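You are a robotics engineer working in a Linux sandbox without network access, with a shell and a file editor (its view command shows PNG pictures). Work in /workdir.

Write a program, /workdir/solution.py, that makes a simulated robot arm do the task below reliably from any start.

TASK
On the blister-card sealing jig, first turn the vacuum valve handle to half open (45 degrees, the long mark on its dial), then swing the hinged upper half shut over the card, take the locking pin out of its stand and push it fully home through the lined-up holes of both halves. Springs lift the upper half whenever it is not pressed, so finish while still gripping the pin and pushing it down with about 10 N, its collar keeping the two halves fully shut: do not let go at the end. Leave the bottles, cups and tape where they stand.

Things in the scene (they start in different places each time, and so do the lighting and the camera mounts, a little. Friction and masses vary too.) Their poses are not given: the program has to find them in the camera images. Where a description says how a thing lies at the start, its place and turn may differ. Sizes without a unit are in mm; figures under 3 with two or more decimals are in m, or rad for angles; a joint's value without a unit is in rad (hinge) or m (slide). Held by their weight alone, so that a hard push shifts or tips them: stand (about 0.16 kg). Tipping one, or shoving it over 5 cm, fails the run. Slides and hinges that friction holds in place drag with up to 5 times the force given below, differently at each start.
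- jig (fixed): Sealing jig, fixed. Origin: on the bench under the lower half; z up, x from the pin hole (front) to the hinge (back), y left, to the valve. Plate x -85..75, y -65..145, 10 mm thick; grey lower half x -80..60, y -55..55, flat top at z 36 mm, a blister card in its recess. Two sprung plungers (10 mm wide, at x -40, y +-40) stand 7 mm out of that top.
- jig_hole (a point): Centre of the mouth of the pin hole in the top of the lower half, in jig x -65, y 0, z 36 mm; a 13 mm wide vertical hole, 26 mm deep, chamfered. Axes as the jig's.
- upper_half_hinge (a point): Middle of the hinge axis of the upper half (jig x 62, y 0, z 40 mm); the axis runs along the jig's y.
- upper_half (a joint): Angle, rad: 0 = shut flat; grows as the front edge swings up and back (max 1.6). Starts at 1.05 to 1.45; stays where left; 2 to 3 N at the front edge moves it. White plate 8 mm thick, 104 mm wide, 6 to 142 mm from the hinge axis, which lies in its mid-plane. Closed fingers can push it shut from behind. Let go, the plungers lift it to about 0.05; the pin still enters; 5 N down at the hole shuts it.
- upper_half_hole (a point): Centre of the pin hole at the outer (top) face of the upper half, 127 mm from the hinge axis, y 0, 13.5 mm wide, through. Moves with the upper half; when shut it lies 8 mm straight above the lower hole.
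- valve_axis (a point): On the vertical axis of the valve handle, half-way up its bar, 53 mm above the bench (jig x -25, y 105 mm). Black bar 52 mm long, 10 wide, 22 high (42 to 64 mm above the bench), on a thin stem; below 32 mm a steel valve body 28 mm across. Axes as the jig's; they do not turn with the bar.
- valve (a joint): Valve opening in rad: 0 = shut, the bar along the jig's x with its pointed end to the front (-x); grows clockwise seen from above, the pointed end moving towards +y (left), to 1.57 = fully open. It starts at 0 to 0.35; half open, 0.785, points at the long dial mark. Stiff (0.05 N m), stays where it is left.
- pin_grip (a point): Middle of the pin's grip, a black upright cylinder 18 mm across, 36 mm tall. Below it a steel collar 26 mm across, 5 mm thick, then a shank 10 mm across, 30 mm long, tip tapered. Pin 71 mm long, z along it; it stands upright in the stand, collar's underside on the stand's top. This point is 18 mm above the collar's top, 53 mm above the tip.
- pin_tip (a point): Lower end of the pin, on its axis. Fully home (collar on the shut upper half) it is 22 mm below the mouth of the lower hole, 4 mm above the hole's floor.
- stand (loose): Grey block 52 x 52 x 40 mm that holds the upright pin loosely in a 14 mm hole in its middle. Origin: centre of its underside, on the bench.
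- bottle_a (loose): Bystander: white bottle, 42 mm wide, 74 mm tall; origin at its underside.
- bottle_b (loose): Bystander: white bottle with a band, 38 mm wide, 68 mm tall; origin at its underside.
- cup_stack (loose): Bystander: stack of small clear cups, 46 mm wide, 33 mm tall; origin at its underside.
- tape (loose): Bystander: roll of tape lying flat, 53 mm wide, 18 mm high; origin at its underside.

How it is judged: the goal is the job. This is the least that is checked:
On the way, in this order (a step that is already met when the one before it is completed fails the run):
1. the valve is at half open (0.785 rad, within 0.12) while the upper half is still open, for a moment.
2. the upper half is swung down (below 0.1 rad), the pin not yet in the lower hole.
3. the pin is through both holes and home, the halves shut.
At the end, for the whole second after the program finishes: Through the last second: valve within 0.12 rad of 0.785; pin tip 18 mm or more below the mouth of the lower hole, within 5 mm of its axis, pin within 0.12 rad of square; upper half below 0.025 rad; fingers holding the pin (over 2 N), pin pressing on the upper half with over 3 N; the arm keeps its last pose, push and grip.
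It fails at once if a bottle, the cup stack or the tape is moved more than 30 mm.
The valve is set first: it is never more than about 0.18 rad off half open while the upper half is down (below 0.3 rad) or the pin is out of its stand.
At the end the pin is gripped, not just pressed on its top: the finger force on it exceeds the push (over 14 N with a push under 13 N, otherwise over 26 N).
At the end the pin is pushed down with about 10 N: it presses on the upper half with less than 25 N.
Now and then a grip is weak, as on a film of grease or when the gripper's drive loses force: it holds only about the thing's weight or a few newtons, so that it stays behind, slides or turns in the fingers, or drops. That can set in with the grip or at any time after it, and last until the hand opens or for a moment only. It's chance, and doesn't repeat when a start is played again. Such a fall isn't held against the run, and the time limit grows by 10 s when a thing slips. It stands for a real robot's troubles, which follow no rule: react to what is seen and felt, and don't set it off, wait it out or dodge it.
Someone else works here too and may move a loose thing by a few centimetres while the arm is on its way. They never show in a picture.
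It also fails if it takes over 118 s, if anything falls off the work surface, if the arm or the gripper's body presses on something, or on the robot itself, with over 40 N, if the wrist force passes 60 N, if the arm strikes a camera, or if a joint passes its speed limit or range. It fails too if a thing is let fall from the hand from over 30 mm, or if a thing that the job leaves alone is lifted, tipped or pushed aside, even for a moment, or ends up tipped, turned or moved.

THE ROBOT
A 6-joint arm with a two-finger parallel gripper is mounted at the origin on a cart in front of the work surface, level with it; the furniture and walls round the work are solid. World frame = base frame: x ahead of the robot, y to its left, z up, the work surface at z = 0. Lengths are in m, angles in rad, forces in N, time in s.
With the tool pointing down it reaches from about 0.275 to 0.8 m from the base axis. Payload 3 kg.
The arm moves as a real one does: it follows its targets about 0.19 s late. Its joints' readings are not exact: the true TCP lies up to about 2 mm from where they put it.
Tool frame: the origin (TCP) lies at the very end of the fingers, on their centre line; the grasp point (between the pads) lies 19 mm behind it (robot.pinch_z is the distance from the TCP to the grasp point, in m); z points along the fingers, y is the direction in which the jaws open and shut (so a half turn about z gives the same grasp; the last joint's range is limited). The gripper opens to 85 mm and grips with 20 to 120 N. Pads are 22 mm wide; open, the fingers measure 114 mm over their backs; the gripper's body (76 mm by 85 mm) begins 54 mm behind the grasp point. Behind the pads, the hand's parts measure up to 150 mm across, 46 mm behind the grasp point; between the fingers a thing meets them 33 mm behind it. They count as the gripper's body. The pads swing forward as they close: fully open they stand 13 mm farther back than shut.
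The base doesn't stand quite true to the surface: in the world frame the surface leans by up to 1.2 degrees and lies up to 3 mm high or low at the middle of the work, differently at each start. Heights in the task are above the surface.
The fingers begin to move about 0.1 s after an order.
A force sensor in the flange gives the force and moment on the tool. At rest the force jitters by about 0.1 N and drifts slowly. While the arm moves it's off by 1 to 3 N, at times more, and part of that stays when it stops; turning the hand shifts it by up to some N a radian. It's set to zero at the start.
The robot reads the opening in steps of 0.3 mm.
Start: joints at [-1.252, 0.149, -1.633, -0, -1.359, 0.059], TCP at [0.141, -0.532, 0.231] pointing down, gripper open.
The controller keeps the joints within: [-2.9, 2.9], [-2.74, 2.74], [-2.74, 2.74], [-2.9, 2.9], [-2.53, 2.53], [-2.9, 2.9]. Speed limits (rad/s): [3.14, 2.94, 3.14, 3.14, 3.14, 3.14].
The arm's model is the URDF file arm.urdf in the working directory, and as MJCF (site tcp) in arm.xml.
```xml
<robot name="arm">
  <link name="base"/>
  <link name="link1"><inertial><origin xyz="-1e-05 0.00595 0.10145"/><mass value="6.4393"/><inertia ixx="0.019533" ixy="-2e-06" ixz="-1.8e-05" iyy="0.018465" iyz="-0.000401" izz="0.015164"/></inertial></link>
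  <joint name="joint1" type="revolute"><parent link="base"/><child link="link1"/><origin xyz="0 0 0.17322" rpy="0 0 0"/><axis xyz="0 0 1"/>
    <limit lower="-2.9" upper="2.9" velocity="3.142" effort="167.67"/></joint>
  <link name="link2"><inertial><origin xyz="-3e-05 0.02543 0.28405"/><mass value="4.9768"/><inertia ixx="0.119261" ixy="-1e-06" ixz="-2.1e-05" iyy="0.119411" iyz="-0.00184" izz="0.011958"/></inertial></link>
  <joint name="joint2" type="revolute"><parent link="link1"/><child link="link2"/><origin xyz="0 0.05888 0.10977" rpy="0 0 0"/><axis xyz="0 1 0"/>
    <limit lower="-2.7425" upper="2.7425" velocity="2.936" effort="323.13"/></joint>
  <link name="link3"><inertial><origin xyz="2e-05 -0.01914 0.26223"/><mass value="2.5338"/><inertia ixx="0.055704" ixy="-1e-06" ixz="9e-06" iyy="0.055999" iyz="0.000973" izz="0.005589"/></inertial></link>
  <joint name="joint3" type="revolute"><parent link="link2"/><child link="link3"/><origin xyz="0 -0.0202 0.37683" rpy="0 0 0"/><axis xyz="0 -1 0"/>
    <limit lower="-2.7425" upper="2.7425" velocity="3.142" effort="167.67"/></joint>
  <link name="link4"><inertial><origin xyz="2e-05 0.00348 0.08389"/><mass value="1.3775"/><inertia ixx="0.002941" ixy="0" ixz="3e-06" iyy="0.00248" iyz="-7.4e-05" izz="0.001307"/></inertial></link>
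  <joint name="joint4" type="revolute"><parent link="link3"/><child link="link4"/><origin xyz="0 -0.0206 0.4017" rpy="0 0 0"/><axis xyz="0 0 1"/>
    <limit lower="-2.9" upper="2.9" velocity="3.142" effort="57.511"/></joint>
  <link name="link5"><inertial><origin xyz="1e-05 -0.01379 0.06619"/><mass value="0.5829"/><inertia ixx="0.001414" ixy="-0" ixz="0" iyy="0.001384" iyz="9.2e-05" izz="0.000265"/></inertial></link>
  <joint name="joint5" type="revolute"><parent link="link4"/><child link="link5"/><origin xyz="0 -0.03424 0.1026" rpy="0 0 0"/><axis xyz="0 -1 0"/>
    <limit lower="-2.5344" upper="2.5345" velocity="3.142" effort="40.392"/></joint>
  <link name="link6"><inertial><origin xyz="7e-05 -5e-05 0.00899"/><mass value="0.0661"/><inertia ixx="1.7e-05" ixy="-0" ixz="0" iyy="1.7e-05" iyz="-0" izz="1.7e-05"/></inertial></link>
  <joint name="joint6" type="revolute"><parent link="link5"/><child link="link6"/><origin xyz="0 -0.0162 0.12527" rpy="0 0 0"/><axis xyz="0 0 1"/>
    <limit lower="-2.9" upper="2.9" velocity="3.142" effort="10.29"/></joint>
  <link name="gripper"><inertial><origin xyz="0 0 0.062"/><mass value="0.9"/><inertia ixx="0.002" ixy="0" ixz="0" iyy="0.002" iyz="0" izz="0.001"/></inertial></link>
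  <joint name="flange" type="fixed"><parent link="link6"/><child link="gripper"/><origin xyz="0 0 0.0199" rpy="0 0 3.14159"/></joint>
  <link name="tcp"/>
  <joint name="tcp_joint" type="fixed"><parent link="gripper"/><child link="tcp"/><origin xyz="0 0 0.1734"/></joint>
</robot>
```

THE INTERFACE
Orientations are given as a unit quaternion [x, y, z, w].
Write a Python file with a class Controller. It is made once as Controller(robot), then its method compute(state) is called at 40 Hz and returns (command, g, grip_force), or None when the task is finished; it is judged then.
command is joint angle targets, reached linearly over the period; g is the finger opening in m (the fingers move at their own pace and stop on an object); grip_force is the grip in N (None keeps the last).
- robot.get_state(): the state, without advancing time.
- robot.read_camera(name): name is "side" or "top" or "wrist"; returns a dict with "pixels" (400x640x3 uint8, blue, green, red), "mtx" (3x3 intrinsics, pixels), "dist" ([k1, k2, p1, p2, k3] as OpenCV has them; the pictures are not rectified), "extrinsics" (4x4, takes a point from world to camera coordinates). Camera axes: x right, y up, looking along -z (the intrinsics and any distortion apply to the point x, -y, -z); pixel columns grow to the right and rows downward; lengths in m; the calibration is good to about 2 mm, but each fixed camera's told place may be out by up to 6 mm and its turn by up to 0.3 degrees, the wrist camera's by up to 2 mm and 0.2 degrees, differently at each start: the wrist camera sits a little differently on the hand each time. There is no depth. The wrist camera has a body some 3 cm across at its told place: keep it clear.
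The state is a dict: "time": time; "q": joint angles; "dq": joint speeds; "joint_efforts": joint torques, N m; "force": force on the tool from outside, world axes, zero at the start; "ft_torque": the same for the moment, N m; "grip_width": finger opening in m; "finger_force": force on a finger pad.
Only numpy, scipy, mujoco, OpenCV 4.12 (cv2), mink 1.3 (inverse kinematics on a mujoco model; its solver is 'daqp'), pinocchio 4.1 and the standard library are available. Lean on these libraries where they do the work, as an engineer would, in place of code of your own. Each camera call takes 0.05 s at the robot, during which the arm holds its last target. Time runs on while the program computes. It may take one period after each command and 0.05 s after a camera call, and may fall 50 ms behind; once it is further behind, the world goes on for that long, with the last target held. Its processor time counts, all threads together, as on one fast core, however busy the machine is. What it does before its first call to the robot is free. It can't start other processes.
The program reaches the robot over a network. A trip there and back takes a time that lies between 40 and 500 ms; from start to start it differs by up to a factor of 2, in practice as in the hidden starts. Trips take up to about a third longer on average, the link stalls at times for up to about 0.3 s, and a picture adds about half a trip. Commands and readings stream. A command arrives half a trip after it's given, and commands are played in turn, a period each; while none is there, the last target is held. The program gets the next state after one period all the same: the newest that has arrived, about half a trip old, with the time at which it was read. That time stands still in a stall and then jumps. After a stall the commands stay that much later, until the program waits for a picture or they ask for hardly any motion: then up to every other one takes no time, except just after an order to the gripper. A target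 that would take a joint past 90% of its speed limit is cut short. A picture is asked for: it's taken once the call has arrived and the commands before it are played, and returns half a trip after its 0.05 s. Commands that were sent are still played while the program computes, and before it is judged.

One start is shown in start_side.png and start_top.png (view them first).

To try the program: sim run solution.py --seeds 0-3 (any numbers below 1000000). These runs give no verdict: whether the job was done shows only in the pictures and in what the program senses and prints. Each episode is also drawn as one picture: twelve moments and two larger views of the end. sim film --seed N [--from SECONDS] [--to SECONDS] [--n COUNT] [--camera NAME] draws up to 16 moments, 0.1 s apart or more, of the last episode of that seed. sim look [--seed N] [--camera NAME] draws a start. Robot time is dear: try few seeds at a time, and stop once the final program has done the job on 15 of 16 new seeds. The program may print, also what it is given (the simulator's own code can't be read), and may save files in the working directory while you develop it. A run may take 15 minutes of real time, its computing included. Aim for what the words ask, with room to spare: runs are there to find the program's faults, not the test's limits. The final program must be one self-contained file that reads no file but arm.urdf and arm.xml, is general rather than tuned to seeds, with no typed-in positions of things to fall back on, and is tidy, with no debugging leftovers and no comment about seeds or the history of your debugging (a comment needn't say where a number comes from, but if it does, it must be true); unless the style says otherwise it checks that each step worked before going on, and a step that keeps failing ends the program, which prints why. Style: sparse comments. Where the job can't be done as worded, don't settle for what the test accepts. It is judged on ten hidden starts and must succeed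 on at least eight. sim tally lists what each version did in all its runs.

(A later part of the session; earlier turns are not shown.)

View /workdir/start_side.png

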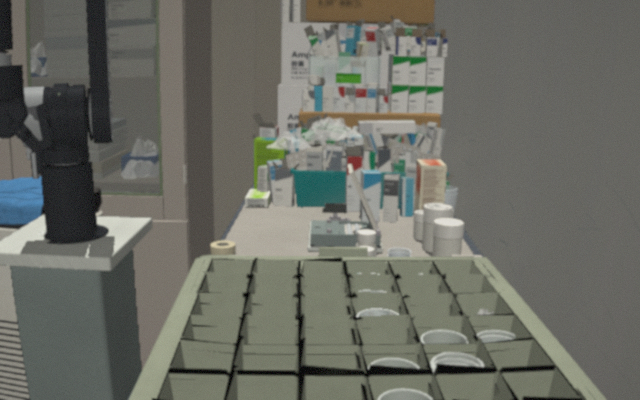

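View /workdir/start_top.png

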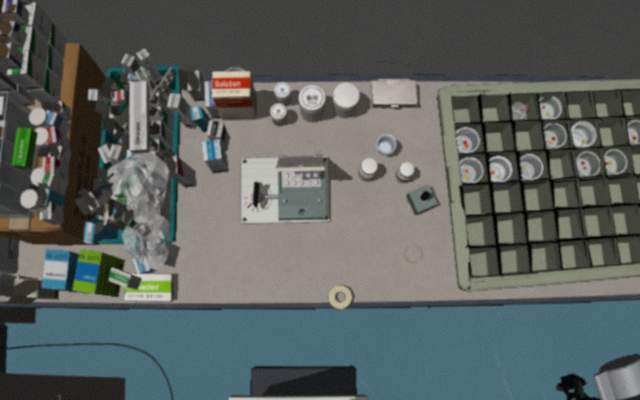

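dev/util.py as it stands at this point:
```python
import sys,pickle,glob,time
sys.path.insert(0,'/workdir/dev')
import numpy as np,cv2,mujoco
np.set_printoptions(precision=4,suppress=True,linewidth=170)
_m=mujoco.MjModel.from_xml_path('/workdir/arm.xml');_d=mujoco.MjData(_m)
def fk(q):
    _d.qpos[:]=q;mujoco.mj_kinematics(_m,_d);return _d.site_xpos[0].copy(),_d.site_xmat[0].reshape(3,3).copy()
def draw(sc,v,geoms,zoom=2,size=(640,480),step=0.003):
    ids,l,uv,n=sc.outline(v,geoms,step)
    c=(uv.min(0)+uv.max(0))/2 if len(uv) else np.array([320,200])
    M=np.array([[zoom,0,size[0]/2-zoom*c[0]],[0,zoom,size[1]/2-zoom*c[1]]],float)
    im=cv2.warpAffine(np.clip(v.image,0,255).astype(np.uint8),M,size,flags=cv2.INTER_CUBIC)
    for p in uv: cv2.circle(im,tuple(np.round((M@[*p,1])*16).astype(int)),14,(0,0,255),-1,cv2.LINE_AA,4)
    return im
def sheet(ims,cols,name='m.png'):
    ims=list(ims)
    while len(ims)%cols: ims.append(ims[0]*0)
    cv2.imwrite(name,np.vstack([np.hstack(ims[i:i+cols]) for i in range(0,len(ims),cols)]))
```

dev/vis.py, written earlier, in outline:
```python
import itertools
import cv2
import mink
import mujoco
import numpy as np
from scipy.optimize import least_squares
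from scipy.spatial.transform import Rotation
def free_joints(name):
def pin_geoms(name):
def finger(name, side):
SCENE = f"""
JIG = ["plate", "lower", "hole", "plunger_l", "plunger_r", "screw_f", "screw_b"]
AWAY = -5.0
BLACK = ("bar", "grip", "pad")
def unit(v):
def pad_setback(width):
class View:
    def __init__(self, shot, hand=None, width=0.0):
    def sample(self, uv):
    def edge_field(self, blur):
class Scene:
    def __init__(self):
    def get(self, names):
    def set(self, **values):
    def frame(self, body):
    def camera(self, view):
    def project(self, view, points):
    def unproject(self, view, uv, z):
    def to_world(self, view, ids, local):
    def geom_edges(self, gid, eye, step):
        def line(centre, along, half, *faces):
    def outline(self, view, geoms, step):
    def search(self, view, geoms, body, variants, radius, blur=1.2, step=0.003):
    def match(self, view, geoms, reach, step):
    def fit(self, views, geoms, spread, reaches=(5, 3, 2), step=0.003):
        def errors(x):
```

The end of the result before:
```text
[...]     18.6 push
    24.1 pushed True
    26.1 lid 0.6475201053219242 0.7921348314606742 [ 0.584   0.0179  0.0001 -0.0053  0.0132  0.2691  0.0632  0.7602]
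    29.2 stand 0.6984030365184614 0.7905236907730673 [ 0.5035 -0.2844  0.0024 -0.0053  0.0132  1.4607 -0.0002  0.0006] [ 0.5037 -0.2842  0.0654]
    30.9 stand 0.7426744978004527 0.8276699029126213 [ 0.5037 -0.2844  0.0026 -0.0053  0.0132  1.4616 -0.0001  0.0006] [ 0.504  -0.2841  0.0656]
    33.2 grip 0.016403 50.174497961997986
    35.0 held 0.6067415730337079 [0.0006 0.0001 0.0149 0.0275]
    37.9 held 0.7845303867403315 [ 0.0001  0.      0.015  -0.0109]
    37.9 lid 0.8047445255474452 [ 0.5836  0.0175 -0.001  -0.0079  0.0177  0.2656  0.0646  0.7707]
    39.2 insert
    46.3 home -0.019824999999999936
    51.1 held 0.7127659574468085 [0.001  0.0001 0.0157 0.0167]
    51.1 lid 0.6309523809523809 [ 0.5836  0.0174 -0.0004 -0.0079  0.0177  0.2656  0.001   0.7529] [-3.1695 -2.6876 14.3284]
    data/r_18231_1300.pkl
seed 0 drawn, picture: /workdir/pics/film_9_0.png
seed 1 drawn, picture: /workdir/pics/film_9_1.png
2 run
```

```bash
cd /workdir; cat > dev/show.py <<'E'
from util import *
import importlib
vis=importlib.import_module(sys.argv[3] if len(sys.argv)>3 else 'vis') if False else None
try:
    sys.path.insert(0,'/workdir'); from solution import *
except ImportError: from vis import *
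def load(f): return pickle.load(open(f,'rb'))
def view(d,k):
    c=d['shots'][k]
    if c['name']!='wrist': return View(c)
    h=np.linalg.inv(c['extrinsics'])@d['mount']
    return View(c,(h[:3,3],h[:3,:3]),c['st']['grip_width'])
def overlays(f,name='m.png',first=0):
    d=load(f);sc=Scene();ims=[]
    for kind,k,geoms,r,q in d['fits']:
        if kind!='fit' or k<first: continue
        sc.d.qpos[:]=q;small=not any(g in geoms for g in('plate','left_pad'))
        im=draw(sc,view(d,k),geoms,2.2 if small else 1.,(480,400),.002)
        cv2.putText(im,f"{d['shots'][k]['st']['time']:.1f} {geoms[0]} {r:.2f}",(5,20),0,.6,(0,255,255),2);ims.append(im)
    sheet(ims,4,name)
def trace(f,t0,t1,every=8):
    d=load(f);f0=None
    for st,q,g in [r for r in d['rows'] if t0<=r[0]['time']<=t1][::every]:
        if f0 is None:f0=st['force']
        print(f"{st['time']:.2f}",np.round(fk(q)[0]*1000,1),np.round(fk(st['q'])[0]*1000,1),np.round(st['force']-f0,1),np.round(st['ft_torque'],2),f"{st['grip_width']*1000:.1f} {st['finger_force']:.1f}")
if __name__=='__main__':
    if len(sys.argv)<=3: overlays(sys.argv[1],first=int(sys.argv[2]) if len(sys.argv)>2 else 0)
    else: trace(sys.argv[1],*map(float,sys.argv[2:4]),*map(int,sys.argv[4:]))
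E
python dev/show.py data/r_18239_1299.pkl; python dev/show.py data/r_18239_1299.pkl 8.5 15 10; echo; python dev/show.py data/r_18239_1299.pkl 19 26 10; echo;  python dev/show.py data/r_18239_1299.pkl 32.5 36 8;echo;  python dev/show.py data/r_18239_1299.pkl 40 56 12
```

View /workdir/m.png

View /workdir/pics/film_9_0.png

```text
8.51 [584.3  81.8  49.5] [584.7  81.1  64.4] [0. 0. 0.] [0.09 0.36 0.  ] 40.1 0.0
8.77 [584.3  81.8  49.5] [584.3  80.6  51.2] [ 0.6 -1.6 -0.4] [ 0.07  0.38 -0.02] 40.1 0.0
9.02 [584.3  81.8  49.5] [584.5  81.5  49.8] [-0.8 -2.1  0.5] [ 0.06  0.41 -0.02] 40.1 0.0
9.27 [584.3  81.8  49.5] [584.4  82.   49.7] [-0.5 -2.2  0.6] [ 0.06  0.4  -0.03] 40.1 0.0
9.45 [584.3  81.8  49.5] [584.4  82.   49.7] [-0.6 -2.2  0.1] [ 0.05  0.4  -0.02] 19.2 0.0
9.77 [584.3  81.8  49.5] [584.4  81.8  49.8] [-10.   -4.9  10.2] [-0.6   1.36 -0.55] 9.4 33.7
10.02 [584.3  81.8  49.5] [584.4  81.9  49.8] [-10.   -5.1  10.3] [-0.6   1.36 -0.55] 9.4 33.7
10.27 [584.3  81.8  49.5] [584.4  81.9  49.8] [-9.6 -4.7  9.9] [-0.59  1.34 -0.56] 9.4 33.7
10.52 [584.2  81.7  49.5] [584.4  81.8  49.8] [-10.5  -3.6   9.5] [-0.45  1.57 -0.25] 9.4 33.7
10.77 [584.1  81.5  49.5] [584.3  81.8  49.6] [-9.8 -2.9 31.9] [-0.99  0.4  -0.18] 9.4 36.7
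11.02 [583.9  81.2  49.5] [584.3  81.7  49.6] [-6.2 -2.8 28.2] [-0.92  0.18 -0.1 ] 9.4 36.2
11.27 [583.6  81.   49.5] [584.2  81.6  49.6] [-6.4 -1.6 28.2] [-0.91  0.17 -0.07] 9.4 36.1
11.52 [583.4  80.8  49.5] [584.   81.4  49.6] [-4.1 -0.9 27.4] [-0.88  0.12 -0.04] 9.4 36.1
11.77 [583.2  80.7  49.5] [583.9  81.2  49.6] [-3.1 -0.6 27.3] [-0.87  0.13 -0.02] 9.4 36.0
12.02 [583.1  80.6  49.5] [583.7  81.1  49.7] [-3.4  1.1 26.2] [-0.53  0.4  -0.01] 9.4 36.0
12.27 [583.1  80.6  49.5] [583.7  80.9  49.7] [-5.9  5.9 26.1] [ 0.13  0.84 -0.01] 9.4 36.1
12.52 [583.1  80.6  49.5] [583.6  80.9  49.7] [-5.1  7.8 25.6] [ 0.47  1.03 -0.04] 9.4 36.2
12.76 [583.1  80.6  49.5] [583.6  80.9  49.7] [-5.4  8.1 26. ] [ 0.56  1.05 -0.02] 9.4 36.1
13.01 [583.1  80.6  49.5] [583.6  80.9  49.7] [-4.8  8.  25.7] [ 0.56  1.04 -0.03] 9.4 36.1
13.27 [583.1  80.6  49.5] [583.6  80.9  49.7] [-5.   8.2 25.6] [ 0.56  1.05 -0.03] 9.4 36.1
13.52 [583.1  80.6  49.5] [583.6  80.9  49.7] [-5.   8.3 25.8] [ 0.57  1.04 -0.03] 9.4 36.1
13.77 [583.1  80.6  49.5] [583.6  80.8  49.7] [-5.2  8.3 25.8] [ 0.57  1.04 -0.03] 9.4 36.1
14.02 [583.1  80.6  49.5] [583.6  80.9  49.7] [-5.   8.1 25.8] [ 0.57  1.04 -0.03] 9.4 36.1
14.26 [583.1  80.6  49.5] [583.3  80.5  49.2] [ 1.9 -2.7 -2.1] [ 0.11  0.33 -0.07] 12.9 0.0
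14.52 [583.1  80.6  51.8] [581.1  80.7  47.1] [ 3.1 -0.8  0.4] [ 0.19  0.18 -0.01] 40.1 0.0
14.77 [583.1  80.6  83. ] [582.5  81.6  48.8] [ 3.5 -0.3 -0.3] [ 0.22  0.19 -0.01] 40.1 0.0

19.00 [652.4 -47.4 172. ] [652.1 -46.6 214.2] [0. 0. 0.] [-0.07  0.27  0.04] 0.0 0.0
19.25 [652.4 -47.4 159.3] [653.4 -47.2 193.9] [0.1 1.  0.3] [-0.06  0.22  0.04] 0.0 0.0
19.51 [652.4 -47.4 158.8] [652.4 -47.4 168.2] [1.2 0.6 0. ] [-0.06  0.22  0.04] 0.0 0.0
19.76 [651.  -47.  158.9] [652.4 -47.5 159.6] [0.8 1.  0.1] [-0.06  0.23  0.04] 0.0 0.0
20.01 [646.7 -45.7 159. ] [652.1 -47.5 158.5] [0.6 1.4 0.1] [-0.05  0.23  0.05] 0.0 0.0
20.26 [638.7 -43.3 158.7] [649.  -47.4 154.7] [ 1.4  0.9 -0.7] [-0.08  0.22  0.05] 0.0 0.0
20.51 [627.  -39.8 157.2] [644.3 -47.3 157.3] [ 1.5  0.9 -0.7] [-0.07  0.2   0.04] 0.0 0.0
20.76 [612.1 -35.4 153.4] [635.5 -45.3 158.1] [ 0.7  0.7 -0.1] [-0.08  0.23  0.05] 0.0 0.0
21.01 [595.5 -30.4 146.2] [623.8 -40.9 156.6] [ 3.9 -4.5 -0.2] [-1.19 -0.38  0.1 ] 0.0 2.3
21.26 [578.7 -25.4 135.2] [608.5 -36.2 152.3] [ 4.7 -5.   2. ] [-1.18 -0.26  0.11] 0.0 2.3
21.51 [563.8 -20.9 120.9] [591.7 -31.1 144.5] [ 2.  -3.8  3.6] [-1.06  0.01  0.1 ] 0.0 2.3
21.76 [552.  -17.4 104.7] [575.1 -25.4 132.3] [ 2.1 -2.   5.9] [-0.79  0.16  0.08] -0.0 2.3
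22.01 [543.9 -15.   88.4] [560.6 -20.8 117.4] [ 0.5 -0.9  6.3] [-0.56  0.39  0.07] -0.0 2.3
22.26 [539.  -13.5  74. ] [549.5 -17.3 101.1] [-0.9 -0.9  6.3] [-0.33  0.56  0.06] -0.0 2.3
22.51 [536.6 -12.7  62.7] [542.5 -14.9  86.5] [-1.1 -1.6  5.4] [-0.63  0.65  0.08] -0.0 2.2
22.76 [535.6 -12.4  55.3] [539.4 -13.3  75. ] [-2.4 -0.3  6.3] [-0.37  0.79  0.07] -0.0 2.2
23.01 [535.3 -12.3  51.6] [537.  -12.5  64.2] [-3.8  0.6  5.8] [-0.14  0.98  0.05] -0.0 2.2
23.25 [535.2 -12.3  50.5] [535.9 -12.1  55.6] [-2.3  0.7  5. ] [-0.11  0.84  0.06] -0.0 2.2
23.51 [535.2 -12.3  50.5] [535.5 -12.   52. ] [-2.7  3.8  7.5] [0.44 0.97 0.05] -0.0 3.4
23.75 [535.2 -12.3  50.5] [535.5 -12.   51.3] [-3.6  3.5  7.4] [0.51 1.02 0.04] -0.0 3.6
24.01 [535.2 -12.3  50.5] [535.5 -12.   51.3] [-3.5  3.1  7.8] [0.51 1.03 0.04] -0.0 3.6
24.26 [535.2 -12.3  50.5] [535.5 -12.   51.3] [-3.   3.2  7.1] [0.51 1.02 0.04] -0.0 3.6
24.50 [535.2 -12.3  50.5] [535.5 -12.   51.3] [-3.1  3.1  7.3] [0.5  1.03 0.04] -0.0 3.6
24.76 [535.2 -12.3  50.5] [535.5 -12.   51.3] [-3.4  3.5  7.4] [0.51 1.04 0.05] -0.0 3.6
25.01 [535.2 -12.3  56. ] [535.5 -12.   51.3] [-3.5  3.4  7.7] [0.51 1.04 0.03] -0.0 3.6
25.26 [535.2 -12.3  70.5] [535.5 -12.   51.3] [-3.2  3.5  7.2] [0.51 1.03 0.04] -0.0 3.6
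25.51 [529.1 -10.5  83.1] [532.4 -12.2  54.8] [ 1.   0.3 -0.2] [-0.06  0.24  0.04] 0.0 0.0
25.76 [516.1  -6.7 110.1] [533.3 -12.1  69.1] [0.9 0.8 0.5] [-0.1   0.21  0.05] 19.5 0.0
26.00 [514.4  -6.2 113.8] [529.9  -8.5  92.5] [ 0.2  0.5 -0.2] [-0.08  0.23  0.06] 40.1 0.0

32.51 [ 536.4 -233.8   76.5] [ 536.4 -233.7   92.3] [0. 0. 0.] [-0.14  0.27  0.07] 40.1 0.0
32.70 [ 536.6 -233.9   61.2] [ 536.5 -233.8   89.4] [0.5 0.5 0.5] [-0.11  0.27  0.06] 40.1 0.0
32.91 [ 536.7 -233.9   52.1] [ 536.5 -233.8   77.9] [-0.1 -0.3 -0.4] [-0.13  0.29  0.07] 40.1 0.0
33.10 [ 536.7 -233.9   51. ] [ 536.4 -233.8   63.6] [-0.3  1.   0.5] [-0.11  0.28  0.08] 40.1 0.0
33.31 [ 536.7 -233.9   51. ] [ 536.4 -233.8   53.2] [ 0.7  0.8 -0.3] [-0.11  0.25  0.07] 40.1 0.0
33.50 [ 536.7 -233.9   51. ] [ 536.7 -233.9   51.2] [0.2 0.5 0.1] [-0.11  0.27  0.08] 40.1 0.0
33.71 [ 536.7 -233.9   51. ] [ 536.8 -233.9   51.2] [-0.   0.2 -0.3] [-0.12  0.27  0.06] 40.1 0.0
33.91 [ 536.7 -233.9   51. ] [ 536.8 -233.9   51.2] [ 0.2  0.1 -0.5] [-0.11  0.28  0.06] 24.1 0.0
34.11 [ 536.7 -233.9   51. ] [ 536.9 -233.9   51.3] [-0.1  0.3  8.4] [-0.1   0.21  0.06] 16.4 50.4
34.31 [ 536.7 -233.9   51. ] [ 536.9 -233.9   51.3] [0.1 0.1 8.5] [-0.1   0.22  0.06] 16.4 50.4
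34.50 [ 536.7 -233.9   52.7] [ 536.9 -233.9   51.3] [ 0.2 -0.1  8.6] [-0.1   0.22  0.07] 16.4 50.4
34.71 [ 536.7 -233.9   63.8] [ 536.9 -233.9   51.3] [ 0.3 -0.2  8.4] [-0.1   0.22  0.07] 16.4 50.4
34.91 [ 536.7 -233.9   84.2] [ 536.9 -233.9   51.3] [ 0.4 -0.1  8.5] [-0.1   0.22  0.07] 16.4 50.4
35.11 [ 536.7 -233.9  106.3] [ 533.7 -232.7   53.8] [ 1.9 -0.2 -2.1] [-0.16  0.14  0.07] 16.4 49.3
35.30 [ 536.7 -233.9  121.4] [ 534.  -232.9   75.1] [-1.7 -0.1  0.3] [-0.12  0.27  0.07] 16.4 49.3
35.51 [ 536.7 -233.9  125.9] [ 536.5 -233.8  101.9] [-0.1 -0.6 -0.5] [-0.15  0.26  0.06] 16.4 49.3
35.71 [ 536.7 -233.9  126. ] [ 536.8 -233.9  118.6] [-0.6  0.4 -1.3] [-0.11  0.29  0.06] 16.4 49.3
35.91 [ 536.7 -233.9  126. ] [ 536.7 -233.9  125. ] [-0.2 -0.5 -1.2] [-0.13  0.28  0.07] 16.4 49.3

40.01 [512.6  -6.7  96.9] [512.8  -6.4  97.2] [0. 0. 0.] [-0.11  0.26  0.06] 17.4 13.1
40.31 [512.6  -6.7  95.1] [512.8  -6.4  97. ] [ 0.  -0.2 -0.3] [-0.12  0.28  0.07] 17.4 13.1
40.61 [512.6  -6.7  92.7] [513.1  -6.4  96.4] [ 0.6  0.4 -0.1] [-0.09  0.24  0.07] 17.4 13.1
40.91 [512.6  -6.7  90.3] [512.6  -6.4  93.6] [-0.9  0.   0.1] [-0.11  0.3   0.08] 17.4 13.1
41.21 [512.6  -6.6  87.9] [512.6  -6.4  91.3] [ 0.2 -0.4 -0.4] [-0.13  0.25  0.07] 17.4 13.1
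41.50 [512.6  -6.6  85.5] [512.6  -6.4  89. ] [-0.4  0.4 -0.6] [-0.1   0.27  0.08] 17.4 13.1
41.81 [512.6  -6.6  83.1] [512.7  -6.4  86.5] [-0.4 -0.  -0.6] [-0.13  0.27  0.06] 17.4 13.1
42.11 [512.6  -6.5  80.7] [512.7  -6.4  84.1] [ 0.1 -0.5 -0.2] [-0.13  0.26  0.07] 17.4 13.1
42.41 [512.6  -6.5  78.3] [512.7  -6.5  81.7] [ 0.1 -0.4 -0.3] [-0.14  0.27  0.07] 17.4 13.1
42.71 [512.6  -6.5  75.9] [512.6  -6.1  79.3] [ 0.5 -0.5  0. ] [-0.13  0.25  0.06] 17.4 13.1
43.01 [512.6  -6.5  73.5] [512.6  -6.1  76.9] [-0.5 -0.  -0. ] [-0.12  0.27  0.08] 17.4 13.1
43.31 [512.6  -6.4  71.1] [512.6  -6.1  74.5] [ 0.3 -0.5  0.3] [-0.12  0.25  0.06] 17.4 13.1
43.60 [512.6  -6.4  68.7] [512.6  -6.1  72.2] [-0.6 -0.2 -0.1] [-0.12  0.28  0.07] 17.4 13.1
43.88 [512.6  -6.4  66.3] [512.6  -6.1  70. ] [ 0.2 -0.6 -0.2] [-0.12  0.26  0.07] 17.4 13.1
44.21 [512.6  -6.4  63.9] [512.6  -6.2  67.6] [-0.2 -0.3 -0.7] [-0.13  0.27  0.08] 17.4 13.1
44.51 [512.6  -6.3  61.5] [512.6  -6.2  65.7] [ 0.1 -0.  -0.8] [-0.13  0.27  0.07] 17.4 13.1
44.81 [512.6  -6.3  60.5] [512.6  -6.2  63.3] [-0.3 -0.4  0. ] [-0.12  0.27  0.06] 17.4 13.1
45.10 [512.6  -6.3  60.1] [512.9  -6.2  61.3] [ 0.4 -0.7  1.3] [-0.13  0.21  0.07] 17.4 13.1
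45.41 [512.6  -6.3  59.6] [512.7  -6.4  60.4] [-0.2 -0.1  2. ] [-0.02  0.27  0.08] 17.4 13.1
45.71 [512.6  -6.3  59.2] [512.7  -6.6  59.9] [-0.5  0.1  2.1] [0.   0.27 0.06] 17.4 13.1
46.00 [512.6  -6.3  58.7] [512.7  -6.6  59.4] [-0.3  0.4  1.6] [0.   0.29 0.07] 17.4 13.1
46.31 [512.6  -6.3  58.3] [512.7  -6.6  59. ] [-0.1  0.1  1.7] [-0.    0.28  0.07] 17.4 13.1
46.60 [512.6  -6.3  57.8] [512.7  -6.6  58.5] [-0.3 -0.3  2. ] [-0.    0.28  0.06] 17.4 13.1
46.90 [512.6  -6.3  57.4] [512.7  -6.6  58.1] [ 0.1 -0.1  1.9] [-0.01  0.26  0.06] 17.4 13.1
47.21 [512.6  -6.3  56.9] [512.7  -6.6  57.6] [-0.5  0.7  2. ] [0.04 0.27 0.07] 17.4 13.1
47.51 [512.6  -6.3  56.5] [512.7  -6.6  57.3] [-0.7  0.1  4.5] [0.03 0.37 0.07] 17.4 13.2
47.81 [512.6  -6.3  56. ] [512.8  -6.6  57. ] [-0.8 -0.6  6.4] [-0.04  0.43  0.08] 17.8 13.1
48.10 [512.6  -6.3  55.6] [513.   -6.6  56.7] [-0.7 -0.3  6.1] [-0.04  0.44  0.07] 17.8 13.1
48.41 [512.6  -6.3  55.1] [513.1  -6.6  56.3] [-0.9  0.   6.3] [-0.05  0.44  0.07] 17.8 13.1
48.71 [512.6  -6.3  54.7] [513.3  -6.6  56. ] [-0.9 -0.4  6.9] [-0.03  0.44  0.08] 17.8 13.1
49.00 [512.6  -6.2  54.2] [513.4  -6.6  55.6] [-0.7  0.   6.9] [-0.02  0.46  0.07] 17.8 13.1
49.31 [512.6  -6.2  53.8] [513.4  -6.6  55. ] [0.1 0.5 7.3] [0.02 0.21 0.07] 17.8 13.0
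49.61 [512.6  -6.2  53.3] [513.3  -6.5  54.5] [0.5 0.8 7.2] [0.09 0.25 0.07] 17.8 13.1
49.91 [512.6  -6.2  52.9] [513.2  -6.5  54.1] [0.3 0.9 7.1] [0.15 0.29 0.07] 17.8 13.1
50.21 [512.6  -6.2  52.4] [513.2  -6.5  53.6] [-0.   1.5  7.9] [0.23 0.33 0.07] 17.8 13.1
50.51 [512.6  -6.2  52. ] [513.2  -6.5  53.2] [-0.3  1.9  7.5] [0.24 0.37 0.06] 17.8 13.1
50.73 [512.6  -6.2  51.5] [513.2  -6.5  52.9] [-1.   1.6  9.5] [0.22 0.42 0.07] 17.8 13.3
51.11 [512.6  -6.2  51.5] [513.3  -6.5  52.8] [-1.2  1.4 12.6] [0.25 0.5  0.06] 17.8 13.2
51.41 [512.6  -6.2  51.5] [513.5  -6.5  52.7] [-1.3  2.1 15.1] [0.26 0.51 0.07] 17.8 13.1
51.71 [512.6  -6.2  51.5] [513.5  -6.5  52.7] [-1.1  2.2 15.1] [0.27 0.51 0.07] 17.8 13.1
52.01 [512.6  -6.2  51.5] [513.5  -6.5  52.7] [-1.   1.8 15.4] [0.26 0.5  0.07] 17.8 13.1
52.31 [512.6  -6.2  51.5] [513.5  -6.5  52.7] [-1.3  1.7 15. ] [0.26 0.5  0.07] 17.8 13.1
52.61 [512.6  -6.2  51.5] [513.5  -6.5  52.7] [-1.3  1.7 15.2] [0.26 0.5  0.08] 17.8 13.1
52.91 [512.6  -6.2  51.5] [513.5  -6.5  52.7] [-1.2  1.6 15. ] [0.25 0.5  0.07] 17.8 13.1
53.21 [512.6  -6.2  51.5] [513.5  -6.5  52.7] [-0.9  1.7 15.5] [0.25 0.5  0.08] 17.8 13.1
53.51 [512.6  -6.2  51.5] [513.5  -6.5  52.7] [-1.   1.8 15.2] [0.26 0.5  0.07] 17.8 13.1
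53.81 [512.6  -6.2  51.5] [513.5  -6.5  52.7] [-1.3  2.  15. ] [0.25 0.51 0.07] 17.8 13.1
54.11 [512.6  -6.2  51.5] [513.5  -6.5  52.7] [-1.1  1.9 15.2] [0.25 0.51 0.07] 17.8 13.1
54.41 [512.6  -6.2  51.5] [513.5  -6.5  52.7] [-1.4  1.7 15.4] [0.26 0.5  0.07] 17.8 13.1
54.70 [512.6  -6.2  51.5] [513.5  -6.5  52.7] [-1.1  1.6 15.2] [0.26 0.5  0.08] 17.8 13.1
55.01 [512.6  -6.2  51.5] [513.5  -6.5  52.7] [-1.3  1.7 15.3] [0.27 0.51 0.07] 17.8 13.1
55.31 [512.6  -6.2  51.5] [513.5  -6.5  52.7] [-1.1  2.  15.2] [0.26 0.5  0.07] 17.8 13.1
```

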